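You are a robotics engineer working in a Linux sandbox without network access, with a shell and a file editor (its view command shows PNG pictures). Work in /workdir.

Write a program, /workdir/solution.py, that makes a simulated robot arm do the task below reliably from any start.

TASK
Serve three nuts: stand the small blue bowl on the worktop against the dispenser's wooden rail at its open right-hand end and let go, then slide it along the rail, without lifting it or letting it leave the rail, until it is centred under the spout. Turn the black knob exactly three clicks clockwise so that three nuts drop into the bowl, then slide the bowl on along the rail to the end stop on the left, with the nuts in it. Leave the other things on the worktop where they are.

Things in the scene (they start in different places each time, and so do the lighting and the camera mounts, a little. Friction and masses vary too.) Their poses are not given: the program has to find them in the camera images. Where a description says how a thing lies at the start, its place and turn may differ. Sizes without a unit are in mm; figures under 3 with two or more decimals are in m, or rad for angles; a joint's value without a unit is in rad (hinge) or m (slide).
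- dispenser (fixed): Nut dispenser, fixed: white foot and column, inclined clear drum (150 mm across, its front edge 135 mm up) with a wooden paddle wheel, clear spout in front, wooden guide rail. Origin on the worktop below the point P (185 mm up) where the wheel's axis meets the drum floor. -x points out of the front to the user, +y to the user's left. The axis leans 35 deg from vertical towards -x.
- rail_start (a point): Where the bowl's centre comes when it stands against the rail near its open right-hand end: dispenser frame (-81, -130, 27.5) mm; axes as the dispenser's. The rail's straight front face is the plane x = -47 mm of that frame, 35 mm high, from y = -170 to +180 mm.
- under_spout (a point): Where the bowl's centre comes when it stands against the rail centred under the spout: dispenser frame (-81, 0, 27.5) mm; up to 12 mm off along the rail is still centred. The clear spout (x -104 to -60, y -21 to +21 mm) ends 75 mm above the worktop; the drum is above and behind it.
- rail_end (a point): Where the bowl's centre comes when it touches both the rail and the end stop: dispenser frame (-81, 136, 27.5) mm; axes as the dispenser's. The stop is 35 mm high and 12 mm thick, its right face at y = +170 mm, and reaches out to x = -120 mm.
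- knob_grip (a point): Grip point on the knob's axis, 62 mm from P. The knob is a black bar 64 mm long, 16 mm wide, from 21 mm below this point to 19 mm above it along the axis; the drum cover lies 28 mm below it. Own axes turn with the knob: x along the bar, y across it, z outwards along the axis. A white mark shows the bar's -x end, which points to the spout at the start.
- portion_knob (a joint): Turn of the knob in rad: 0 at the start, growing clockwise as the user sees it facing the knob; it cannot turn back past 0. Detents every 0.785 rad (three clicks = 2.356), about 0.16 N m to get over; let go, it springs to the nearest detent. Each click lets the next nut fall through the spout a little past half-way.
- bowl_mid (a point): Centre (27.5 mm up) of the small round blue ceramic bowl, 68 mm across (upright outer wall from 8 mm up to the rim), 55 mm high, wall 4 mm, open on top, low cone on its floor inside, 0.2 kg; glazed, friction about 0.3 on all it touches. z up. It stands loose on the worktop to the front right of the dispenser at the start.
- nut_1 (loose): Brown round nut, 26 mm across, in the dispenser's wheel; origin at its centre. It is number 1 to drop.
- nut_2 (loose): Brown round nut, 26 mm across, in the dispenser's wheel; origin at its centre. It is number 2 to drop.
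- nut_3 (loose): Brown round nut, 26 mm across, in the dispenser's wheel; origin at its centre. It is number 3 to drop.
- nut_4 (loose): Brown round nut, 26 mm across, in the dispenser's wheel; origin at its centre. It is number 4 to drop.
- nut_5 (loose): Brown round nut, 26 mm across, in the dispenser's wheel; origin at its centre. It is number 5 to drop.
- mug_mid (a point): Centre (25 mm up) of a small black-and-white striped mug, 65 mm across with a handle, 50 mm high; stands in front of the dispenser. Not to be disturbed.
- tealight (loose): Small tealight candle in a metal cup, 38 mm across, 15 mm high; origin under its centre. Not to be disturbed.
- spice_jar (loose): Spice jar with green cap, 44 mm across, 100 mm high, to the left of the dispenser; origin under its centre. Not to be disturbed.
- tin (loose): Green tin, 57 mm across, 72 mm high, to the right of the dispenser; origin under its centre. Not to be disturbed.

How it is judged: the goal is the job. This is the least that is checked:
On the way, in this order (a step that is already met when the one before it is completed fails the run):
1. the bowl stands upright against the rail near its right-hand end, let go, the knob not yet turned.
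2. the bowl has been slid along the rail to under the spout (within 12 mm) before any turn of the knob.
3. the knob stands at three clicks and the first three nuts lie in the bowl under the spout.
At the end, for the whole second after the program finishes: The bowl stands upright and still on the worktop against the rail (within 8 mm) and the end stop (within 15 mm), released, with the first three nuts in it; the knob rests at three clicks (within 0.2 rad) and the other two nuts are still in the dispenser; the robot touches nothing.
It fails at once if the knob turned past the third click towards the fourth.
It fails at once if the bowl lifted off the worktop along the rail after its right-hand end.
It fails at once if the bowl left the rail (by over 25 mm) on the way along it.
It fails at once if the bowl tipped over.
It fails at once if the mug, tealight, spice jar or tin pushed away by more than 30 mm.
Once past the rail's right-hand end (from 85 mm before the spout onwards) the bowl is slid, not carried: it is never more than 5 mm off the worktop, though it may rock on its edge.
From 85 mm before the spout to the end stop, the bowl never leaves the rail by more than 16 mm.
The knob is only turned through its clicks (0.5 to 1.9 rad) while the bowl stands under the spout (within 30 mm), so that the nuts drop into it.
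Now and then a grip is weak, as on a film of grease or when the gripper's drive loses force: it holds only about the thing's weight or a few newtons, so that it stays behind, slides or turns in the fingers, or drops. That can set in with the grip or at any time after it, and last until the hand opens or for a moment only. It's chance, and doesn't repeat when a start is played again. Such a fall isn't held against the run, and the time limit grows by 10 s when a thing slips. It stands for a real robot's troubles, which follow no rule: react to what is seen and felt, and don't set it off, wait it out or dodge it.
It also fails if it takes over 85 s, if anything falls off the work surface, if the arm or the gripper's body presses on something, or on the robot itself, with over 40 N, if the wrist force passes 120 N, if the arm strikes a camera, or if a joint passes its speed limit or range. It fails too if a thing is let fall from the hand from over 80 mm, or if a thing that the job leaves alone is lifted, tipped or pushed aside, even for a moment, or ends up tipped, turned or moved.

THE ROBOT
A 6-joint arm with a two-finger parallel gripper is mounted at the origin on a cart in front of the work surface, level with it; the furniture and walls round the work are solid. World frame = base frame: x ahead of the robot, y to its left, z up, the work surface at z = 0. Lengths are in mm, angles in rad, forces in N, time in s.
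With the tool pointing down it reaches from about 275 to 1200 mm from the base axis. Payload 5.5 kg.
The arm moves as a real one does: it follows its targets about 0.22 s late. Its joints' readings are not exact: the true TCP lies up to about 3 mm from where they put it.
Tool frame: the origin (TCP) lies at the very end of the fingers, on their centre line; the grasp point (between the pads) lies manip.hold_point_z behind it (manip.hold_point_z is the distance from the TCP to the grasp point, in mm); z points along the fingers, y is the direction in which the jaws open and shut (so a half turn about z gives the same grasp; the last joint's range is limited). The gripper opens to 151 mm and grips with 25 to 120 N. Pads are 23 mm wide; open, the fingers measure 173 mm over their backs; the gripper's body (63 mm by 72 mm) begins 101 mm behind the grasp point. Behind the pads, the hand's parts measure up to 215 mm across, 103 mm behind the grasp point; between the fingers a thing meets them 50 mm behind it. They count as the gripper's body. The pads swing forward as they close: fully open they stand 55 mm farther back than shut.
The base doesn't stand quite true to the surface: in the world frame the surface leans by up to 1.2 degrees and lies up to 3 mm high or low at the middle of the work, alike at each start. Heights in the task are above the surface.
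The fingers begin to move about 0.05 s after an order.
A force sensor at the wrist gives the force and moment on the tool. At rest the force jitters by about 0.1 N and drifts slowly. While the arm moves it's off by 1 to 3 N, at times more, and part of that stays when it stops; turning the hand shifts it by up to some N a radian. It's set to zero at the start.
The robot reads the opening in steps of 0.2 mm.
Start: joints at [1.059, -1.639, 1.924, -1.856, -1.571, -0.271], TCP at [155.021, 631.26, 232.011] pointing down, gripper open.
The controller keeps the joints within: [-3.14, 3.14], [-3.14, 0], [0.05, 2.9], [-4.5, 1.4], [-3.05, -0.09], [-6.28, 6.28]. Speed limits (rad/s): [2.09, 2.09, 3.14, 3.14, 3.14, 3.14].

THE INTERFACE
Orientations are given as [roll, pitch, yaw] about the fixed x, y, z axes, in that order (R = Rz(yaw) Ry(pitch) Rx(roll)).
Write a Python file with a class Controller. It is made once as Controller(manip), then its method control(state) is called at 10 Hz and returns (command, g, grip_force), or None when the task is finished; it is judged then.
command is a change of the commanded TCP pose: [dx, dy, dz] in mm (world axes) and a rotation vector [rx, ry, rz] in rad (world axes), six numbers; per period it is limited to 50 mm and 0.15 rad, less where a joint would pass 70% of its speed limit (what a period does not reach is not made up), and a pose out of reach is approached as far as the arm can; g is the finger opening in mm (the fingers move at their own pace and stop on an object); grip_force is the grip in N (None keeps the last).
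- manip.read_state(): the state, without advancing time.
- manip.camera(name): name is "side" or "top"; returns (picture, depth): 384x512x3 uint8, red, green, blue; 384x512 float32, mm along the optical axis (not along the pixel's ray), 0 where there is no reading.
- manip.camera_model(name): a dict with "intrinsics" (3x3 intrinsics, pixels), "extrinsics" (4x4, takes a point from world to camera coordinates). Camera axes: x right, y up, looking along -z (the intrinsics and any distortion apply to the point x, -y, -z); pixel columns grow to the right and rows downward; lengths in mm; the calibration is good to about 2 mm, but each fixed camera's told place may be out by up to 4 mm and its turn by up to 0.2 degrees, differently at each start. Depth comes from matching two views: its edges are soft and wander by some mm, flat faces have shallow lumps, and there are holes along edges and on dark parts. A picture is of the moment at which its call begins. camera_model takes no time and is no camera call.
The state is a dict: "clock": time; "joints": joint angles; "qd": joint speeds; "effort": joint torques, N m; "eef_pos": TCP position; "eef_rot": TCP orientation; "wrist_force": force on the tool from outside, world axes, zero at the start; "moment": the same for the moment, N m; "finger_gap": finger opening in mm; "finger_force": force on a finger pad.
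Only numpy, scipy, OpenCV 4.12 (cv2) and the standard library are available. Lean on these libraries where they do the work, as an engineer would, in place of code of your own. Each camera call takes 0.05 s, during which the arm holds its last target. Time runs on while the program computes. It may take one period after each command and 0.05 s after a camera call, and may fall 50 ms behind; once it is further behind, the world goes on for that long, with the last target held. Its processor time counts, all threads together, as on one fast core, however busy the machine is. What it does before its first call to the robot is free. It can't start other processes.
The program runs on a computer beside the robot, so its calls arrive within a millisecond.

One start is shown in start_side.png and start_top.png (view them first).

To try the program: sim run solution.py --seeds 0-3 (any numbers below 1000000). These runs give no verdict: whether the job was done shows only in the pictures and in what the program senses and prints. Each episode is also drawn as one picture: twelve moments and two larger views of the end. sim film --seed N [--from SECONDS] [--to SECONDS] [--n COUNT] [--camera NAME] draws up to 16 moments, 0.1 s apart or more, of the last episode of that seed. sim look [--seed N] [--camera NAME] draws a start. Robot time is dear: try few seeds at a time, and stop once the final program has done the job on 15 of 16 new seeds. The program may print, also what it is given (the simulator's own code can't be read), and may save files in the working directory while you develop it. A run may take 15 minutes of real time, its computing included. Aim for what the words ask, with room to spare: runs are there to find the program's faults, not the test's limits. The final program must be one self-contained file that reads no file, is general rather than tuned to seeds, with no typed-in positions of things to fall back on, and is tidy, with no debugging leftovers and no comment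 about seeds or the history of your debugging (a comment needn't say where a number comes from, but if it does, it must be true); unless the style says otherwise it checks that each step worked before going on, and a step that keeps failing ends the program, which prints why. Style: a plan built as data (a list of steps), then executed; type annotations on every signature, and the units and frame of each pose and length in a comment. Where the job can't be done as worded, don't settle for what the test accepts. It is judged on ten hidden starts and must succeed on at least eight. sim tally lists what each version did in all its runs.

View /workdir/start_side.png

View /workdir/start_top.png

```bash
cd /workdir; ls -la; sim --help; sim run --help; sim film --help; sim look --help; python3 -V; nproc
```

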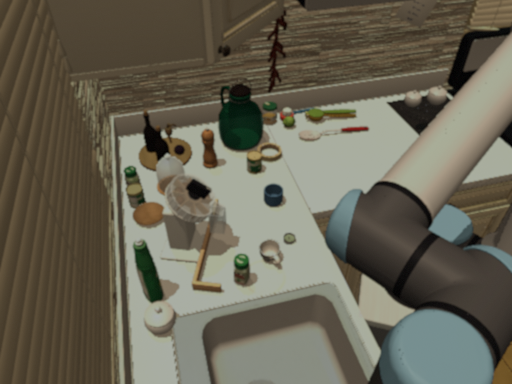

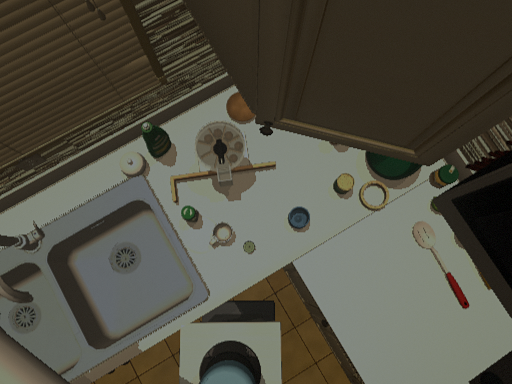

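```text
total 520
drwxr-xr-x  3 agent agent   4096 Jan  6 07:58 .
drwxr-xr-x 23 root  root    4096 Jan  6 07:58 ..
drwxr-xr-x  2 agent agent   4096 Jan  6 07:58 pics
-rw-r--r--  1 agent agent 229595 Jan  1  1970 start_side.png
-rw-r--r--  1 agent agent 286557 Jan  1  1970 start_top.png
usage: sim [-h] {run,look,film,tally} ...

positional arguments:
  {run,look,film,tally}

options:
  -h, --help            show this help message and exit
usage: sim run [-h] [--seeds SEEDS] [--film] program

positional arguments:
  program

options:
  -h, --help     show this help message and exit
  --seeds SEEDS
  --film
usage: sim film [-h] [--seed SEED] [--from START] [--to STOP] [--n N]
                [--camera CAMERA]

options:
  -h, --help       show this help message and exit
  --seed SEED
  --from START
  --to STOP
  --n N
  --camera CAMERA
usage: sim look [-h] [--seed SEED] [--camera CAMERA]

options:
  -h, --help       show this help message and exit
  --seed SEED
  --camera CAMERA
Python 3.13.15
4
```

```bash
cd /workdir; mkdir -p dev; cat > dev/grab.py <<'E'
import numpy as np, pickle, os, time
class Controller:
    def __init__(s, manip):
        s.m=manip
        print([a for a in dir(manip) if not a.startswith('_')], manip.hold_point_z)
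    def control(s, st):
        d={'st':st}
        print(st)
        for c in ('top','side'):
            d[c]=[s.m.camera(c) for _ in range(4)]
            d[c+'_m']=s.m.camera_model(c)
            print(d[c+'_m'])
        n=len([f for f in os.listdir('/workdir/dev') if f.startswith('cap')])
        pickle.dump(d,open('/workdir/dev/cap%d_%d.pkl'%(n,int(abs(d['top_m']['extrinsics'][0][3])*100)),'wb'))
        return None
E
sim run dev/grab.py --seeds 0-5; ls dev pics
```

```text
seed 0: ran (1.7 s)
  peaks (forces smoothed over 0.04 s; joint_speed as a share of its limit): {'wrist_N': 0.03, 'joint_speed': 0.0}
  printed:
    ['Unreachable', 'camera', 'camera_model', 'hold_point_z', 'read_state'] 18.0
    {'clock': 0.0, 'joints': array([ 1.05899281, -1.63870377,  1.92421368, -1.85629725, -1.57080089,
           -0.27101885]), 'qd': array([ 0.00036366, -0.00011852, -0.00115594, -0.00066961, -0.00150694,
            0.00018776]), 'effort': array([ 5.70614854e-01, -4.13125253e+01, -4.69693154e+01, -4.49361954e+00,
           -1.16590509e-02,  2.99418912e-03]), 'eef_pos': array([155.02134623, 631.25106235, 232.00376855]), 'eef_rot': array([3.14159067e+00, 9.87934664e-06, 1.33001166e+00]), 'wrist_force': array([0., 0., 0.]), 'moment': array([-6.73817462e-05, -9.48082696e-04,  5.73505083e-04]), 'finger_force': 0.0, 'finger_gap': 150.72}
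    {'intrinsics': array([[441.91888065,   0.        , 255.64138001],
           [  0.        , 441.91888065, 190.90597558],
           [  0.        ,   0.        ,   1.        ]]), 'extrinsics': array([[ 4.03237068e-03, -9.99929922e-01, -1.11306157e-02,
            -7.11180537e+01],
           [ 9.79533408e-01,  1.70965374e-03,  2.01274388e-01,
            -5.65600864e+02],
           [-2.01241254e-01, -1.17144229e-02,  9.79471659e-01,
            -1.35777716e+03],
           [ 0.00000000e+00,  0.00000000e+00,  0.00000000e+00,
             1.00000000e+00]])}
    {'intrinsics': array([[428.44525782,   0.        , 250.96234797],
           [  0.        , 428.44525782, 188.14911434],
           [  0.        ,   0.        ,   1.        ]]), 'extrinsics': array([[-9.61846841e-01, -2.72633925e-01, -2.28341357e-02,
             4.82844576e+02],
           [ 1.71013406e-01, -6.64276207e-01,  7.27661691e-01,
            -2.70334944e+02],
           [-2.13553436e-01,  6.95994155e-01,  6.85556027e-01,
            -1.25383885e+03],
           [ 0.00000000e+00,  0.00000000e+00,  0.00000000e+00,
             1.00000000e+00]])}
seed 1: ran (1.7 s)
  peaks (forces smoothed over 0.04 s; joint_speed as a share of its limit): {'wrist_N': 0.03, 'joint_speed': 0.0}
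  printed:
    ['Unreachable', 'camera', 'camera_model', 'hold_point_z', 'read_state'] 18.0
    {'clock': 0.0, 'joints': array([ 1.05900153, -1.63869577,  1.92420151, -1.85630593, -1.57079842,
           -0.27099577]), 'qd': array([-0.00029417,  0.00034521, -0.00101564, -0.00031328,  0.00032362,
            0.0010178 ]), 'effort': array([ 5.72163005e-01, -4.13218870e+01, -4.69657819e+01, -4.49255932e+00,
           -3.77001328e-03,  6.78673793e-03]), 'eef_pos': array([155.02022002, 631.26222801, 232.00792989]), 'eef_rot': array([ 3.14158960e+00, -3.16893675e-06,  1.32999730e+00]), 'wrist_force': array([0., 0., 0.]), 'moment': array([0.01098882, 0.00732546, 0.00414071]), 'finger_force': 0.0, 'finger_gap': 150.72}
    {'intrinsics': array([[441.91888065,   0.        , 255.64138001],
           [  0.        , 441.91888065, 190.90597558],
           [  0.        ,   0.        ,   1.        ]]), 'extrinsics': array([[-1.91047041e-02, -9.99776190e-01, -9.08736471e-03,
            -7.89363992e+01],
           [ 9.84027985e-01, -2.04111393e-02,  1.76839786e-01,
            -5.35443882e+02],
           [-1.76985691e-01, -5.56374940e-03,  9.84197699e-01,
            -1.36755977e+03],
           [ 0.00000000e+00,  0.00000000e+00,  0.00000000e+00,
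             1.00000000e+00]])}
    {'intrinsics': array([[428.44525782,   0.        , 250.96234797],
           [  0.        , 428.44525782, 188.14911434],
           [  0.        ,   0.        ,   1.        ]]), 'extrinsics': array([[-9.66782929e-01, -2.54983974e-01, -1.77184061e-02,
             4.82442886e+02],
           [ 1.65450265e-01, -6.77136213e-01,  7.17016568e-01,
            -2.63195109e+02],
           [-1.94825508e-01,  6.90267862e-01,  6.96830897e-01,
            -1.28184107e+03],
           [ 0.00000000e+00,  0.00000000e+00,  0.00000000e+00,
             1.00000000e+00]])}
seed 2: ran (1.7 s)
  peaks (forces smoothed over 0.04 s; joint_speed as a share of its limit): {'wrist_N': 0.03, 'joint_speed': 0.0}
  printed:
    ['Unreachable', 'camera', 'camera_model', 'hold_point_z', 'read_state'] 18.0
    {'clock': 0.0, 'joints': array([ 1.05901328, -1.63869548,  1.92420712, -1.85629806, -1.57080791,
           -0.27098877]), 'qd': array([-4.12803374e-04, -2.48723308e-04,  4.01641979e-04,  6.95339289e-05,
           -1.37321248e-04, -5.11730824e-04]), 'effort': array([ 5.70640500e-01, -4.13281800e+01, -4.69695944e+01, -4.49376186e+00,
           -1.10112551e-02, -5.00405512e-03]), 'eef_pos': array([155.01304041, 631.25671676, 232.00305005]), 'eef_rot': array([3.14158414e+00, 1.26518632e-05, 1.33000205e+00]), 'wrist_force': array([0., 0., 0.]), 'moment': array([-0.00016869,  0.00159644,  0.00120386]), 'finger_force': 0.0, 'finger_gap': 150.72}
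    {'intrinsics': array([[441.91888065,   0.        , 255.64138001],
           [  0.        , 441.91888065, 190.90597558],
           [  0.        ,   0.        ,   1.        ]]), 'extrinsics': array([[-2.85306761e-02, -9.99356615e-01, -2.17337596e-02,
            -6.48166802e+01],
           [ 9.80288375e-01, -3.22255024e-02,  1.94926189e-01,
            -5.51559793e+02],
           [-1.95501157e-01, -1.57439760e-02,  9.80577088e-01,
            -1.38717087e+03],
           [ 0.00000000e+00,  0.00000000e+00,  0.00000000e+00,
             1.00000000e+00]])}
    {'intrinsics': array([[428.44525782,   0.        , 250.96234797],
           [  0.        , 428.44525782, 188.14911434],
           [  0.        ,   0.        ,   1.        ]]), 'extrinsics': array([[-9.61221033e-01, -2.74115609e-01, -3.02449694e-02,
             5.13056076e+02],
           [ 1.71042601e-01, -6.78597824e-01,  7.14317452e-01,
            -2.61695001e+02],
           [-2.16329733e-01,  6.81443781e-01,  6.99167948e-01,
            -1.26253533e+03],
           [ 0.00000000e+00,  0.00000000e+00,  0.00000000e+00,
             1.00000000e+00]])}
seed 3: ran (1.7 s)
  peaks (forces smoothed over 0.04 s; joint_speed as a share of its limit): {'wrist_N': 0.03, 'joint_speed': 0.0}
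  printed:
    ['Unreachable', 'camera', 'camera_model', 'hold_point_z', 'read_state'] 18.0
    {'clock': 0.0, 'joints': array([ 1.05900482, -1.63869705,  1.92419841, -1.85629905, -1.57078668,
           -0.27100037]), 'qd': array([-5.69466150e-04,  6.52822856e-04, -9.91907214e-05,  2.58897734e-04,
           -9.01663334e-04, -2.88334843e-04]), 'effort': array([ 5.64665264e-01, -4.13387529e+01, -4.69712027e+01, -4.48575243e+00,
           -7.64236364e-03, -8.85274621e-04]), 'eef_pos': array([155.01352822, 631.2640981 , 232.0099731 ]), 'eef_rot': array([-3.14158372e+00, -3.89850199e-06,  1.33000518e+00]), 'wrist_force': array([0., 0., 0.]), 'moment': array([-0.00865089,  0.00135497,  0.00659479]), 'finger_force': 0.0, 'finger_gap': 150.72}
    {'intrinsics': array([[441.91888065,   0.        , 255.64138001],
           [  0.        , 441.91888065, 190.90597558],
           [  0.        ,   0.        ,   1.        ]]), 'extrinsics': array([[-1.22860761e-02, -9.99725584e-01, -1.99451688e-02,
            -7.22128318e+01],
           [ 9.82848259e-01, -1.57444500e-02,  1.83742787e-01,
            -5.48554125e+02],
           [-1.84006391e-01, -1.73455966e-02,  9.82771987e-01,
            -1.38632340e+03],
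           [ 0.00000000e+00,  0.00000000e+00,  0.00000000e+00,
             1.00000000e+00]])}
    {'intrinsics': array([[428.44525782,   0.        , 250.96234797],
           [  0.        , 428.44525782, 188.14911434],
           [  0.        ,   0.        ,   1.        ]]), 'extrinsics': array([[-9.46944036e-01, -3.21291721e-01,  8.28390545e-03,
             4.84106182e+02],
           [ 2.31190086e-01, -6.63029656e-01,  7.11999171e-01,
            -2.82176843e+02],
           [-2.23266964e-01,  6.76138526e-01,  7.02131439e-01,
            -1.25958234e+03],
           [ 0.00000000e+00,  0.00000000e+00,  0.00000000e+00,
             1.00000000e+00]])}
seed 4: ran (1.7 s)
  peaks (forces smoothed over 0.04 s; joint_speed as a share of its limit): {'wrist_N': 0.03, 'joint_speed': 0.0}
  printed:
    ['Unreachable', 'camera', 'camera_model', 'hold_point_z', 'read_state'] 18.0
    {'clock': 0.0, 'joints': array([ 1.05900359, -1.63869541,  1.92420466, -1.85629205, -1.5707966 ,
           -0.27100096]), 'qd': array([-0.000216  ,  0.00040278, -0.00047388, -0.00069832, -0.0011528 ,
            0.00041404]), 'effort': array([ 5.69395457e-01, -4.13337192e+01, -4.69712347e+01, -4.49093074e+00,
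           -1.73958925e-02, -3.76818560e-03]), 'eef_pos': array([155.01471561, 631.25654422, 232.00393209]), 'eef_rot': array([-3.14158930e+00,  1.31013242e-05,  1.33000455e+00]), 'wrist_force': array([0., 0., 0.]), 'moment': array([ 0.0015346 , -0.00287021,  0.01343119]), 'finger_force': 0.0, 'finger_gap': 150.72}
    {'intrinsics': array([[441.91888065,   0.        , 255.64138001],
           [  0.        , 441.91888065, 190.90597558],
           [  0.        ,   0.        ,   1.        ]]), 'extrinsics': array([[-3.11111776e-02, -9.99457928e-01, -1.07677932e-02,
            -7.45223297e+01],
           [ 9.78710929e-01, -3.26484275e-02,  2.02630200e-01,
            -5.73563052e+02],
           [-2.02871911e-01, -4.23449277e-03,  9.79196128e-01,
            -1.35005347e+03],
           [ 0.00000000e+00,  0.00000000e+00,  0.00000000e+00,
             1.00000000e+00]])}
    {'intrinsics': array([[428.44525782,   0.        , 250.96234797],
           [  0.        , 428.44525782, 188.14911434],
           [  0.        ,   0.        ,   1.        ]]), 'extrinsics': array([[-9.51077239e-01, -3.08868685e-01,  7.22633643e-03,
             4.86095595e+02],
           [ 2.16845463e-01, -6.50690823e-01,  7.27722130e-01,
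            -3.06872915e+02],
           [-2.20068467e-01,  6.93686953e-01,  6.85834004e-01,
            -1.27017255e+03],
           [ 0.00000000e+00,  0.00000000e+00,  0.00000000e+00,
             1.00000000e+00]])}
seed 5: ran (1.7 s)
  peaks (forces smoothed over 0.04 s; joint_speed as a share of its limit): {'wrist_N': 0.03, 'joint_speed': 0.0}
  printed:
    ['Unreachable', 'camera', 'camera_model', 'hold_point_z', 'read_state'] 18.0
    {'clock': 0.0, 'joints': array([ 1.05900547, -1.63870466,  1.92420239, -1.85631236, -1.57079494,
           -0.27101192]), 'qd': array([ 0.00014646,  0.00118149, -0.00066708, -0.00112275, -0.00042055,
            0.0001728 ]), 'effort': array([ 5.70101623e-01, -4.13468038e+01, -4.69783854e+01, -4.48764025e+00,
           -1.93120055e-02,  3.46224389e-03]), 'eef_pos': array([155.01731599, 631.26493455, 232.01367851]), 'eef_rot': array([ 3.14158909e+00, -1.80053221e-05,  1.33001740e+00]), 'wrist_force': array([0., 0., 0.]), 'moment': array([-0.01292605, -0.00454623, -0.00110277]), 'finger_force': 0.0, 'finger_gap': 150.72}
    {'intrinsics': array([[441.91888065,   0.        , 255.64138001],
           [  0.        , 441.91888065, 190.90597558],
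           [  0.        ,   0.        ,   1.        ]]), 'extrinsics': array([[-3.65313442e-02, -9.99181567e-01, -1.73682679e-02,
            -6.37768055e+01],
           [ 9.77492670e-01, -3.93412190e-02,  2.07268781e-01,
            -5.60737553e+02],
           [-2.07782435e-01, -9.40554742e-03,  9.78129846e-01,
            -1.38169605e+03],
           [ 0.00000000e+00,  0.00000000e+00,  0.00000000e+00,
             1.00000000e+00]])}
    {'intrinsics': array([[428.44525782,   0.        , 250.96234797],
           [  0.        , 428.44525782, 188.14911434],
           [  0.        ,   0.        ,   1.        ]]), 'extrinsics': array([[-9.67592511e-01, -2.51026601e-01, -2.73930258e-02,
             4.98832437e+02],
           [ 1.58607955e-01, -6.88577633e-01,  7.07604664e-01,
            -2.39529557e+02],
           [-1.96489818e-01,  6.80328222e-01,  7.06077377e-01,
            -1.26341354e+03],
           [ 0.00000000e+00,  0.00000000e+00,  0.00000000e+00,
             1.00000000e+00]])}
6 run
dev:
cap0_7221.pkl
cap1_7893.pkl
cap2_7111.pkl
cap3_6481.pkl
cap4_6377.pkl
cap5_7452.pkl
grab.py

pics:
```

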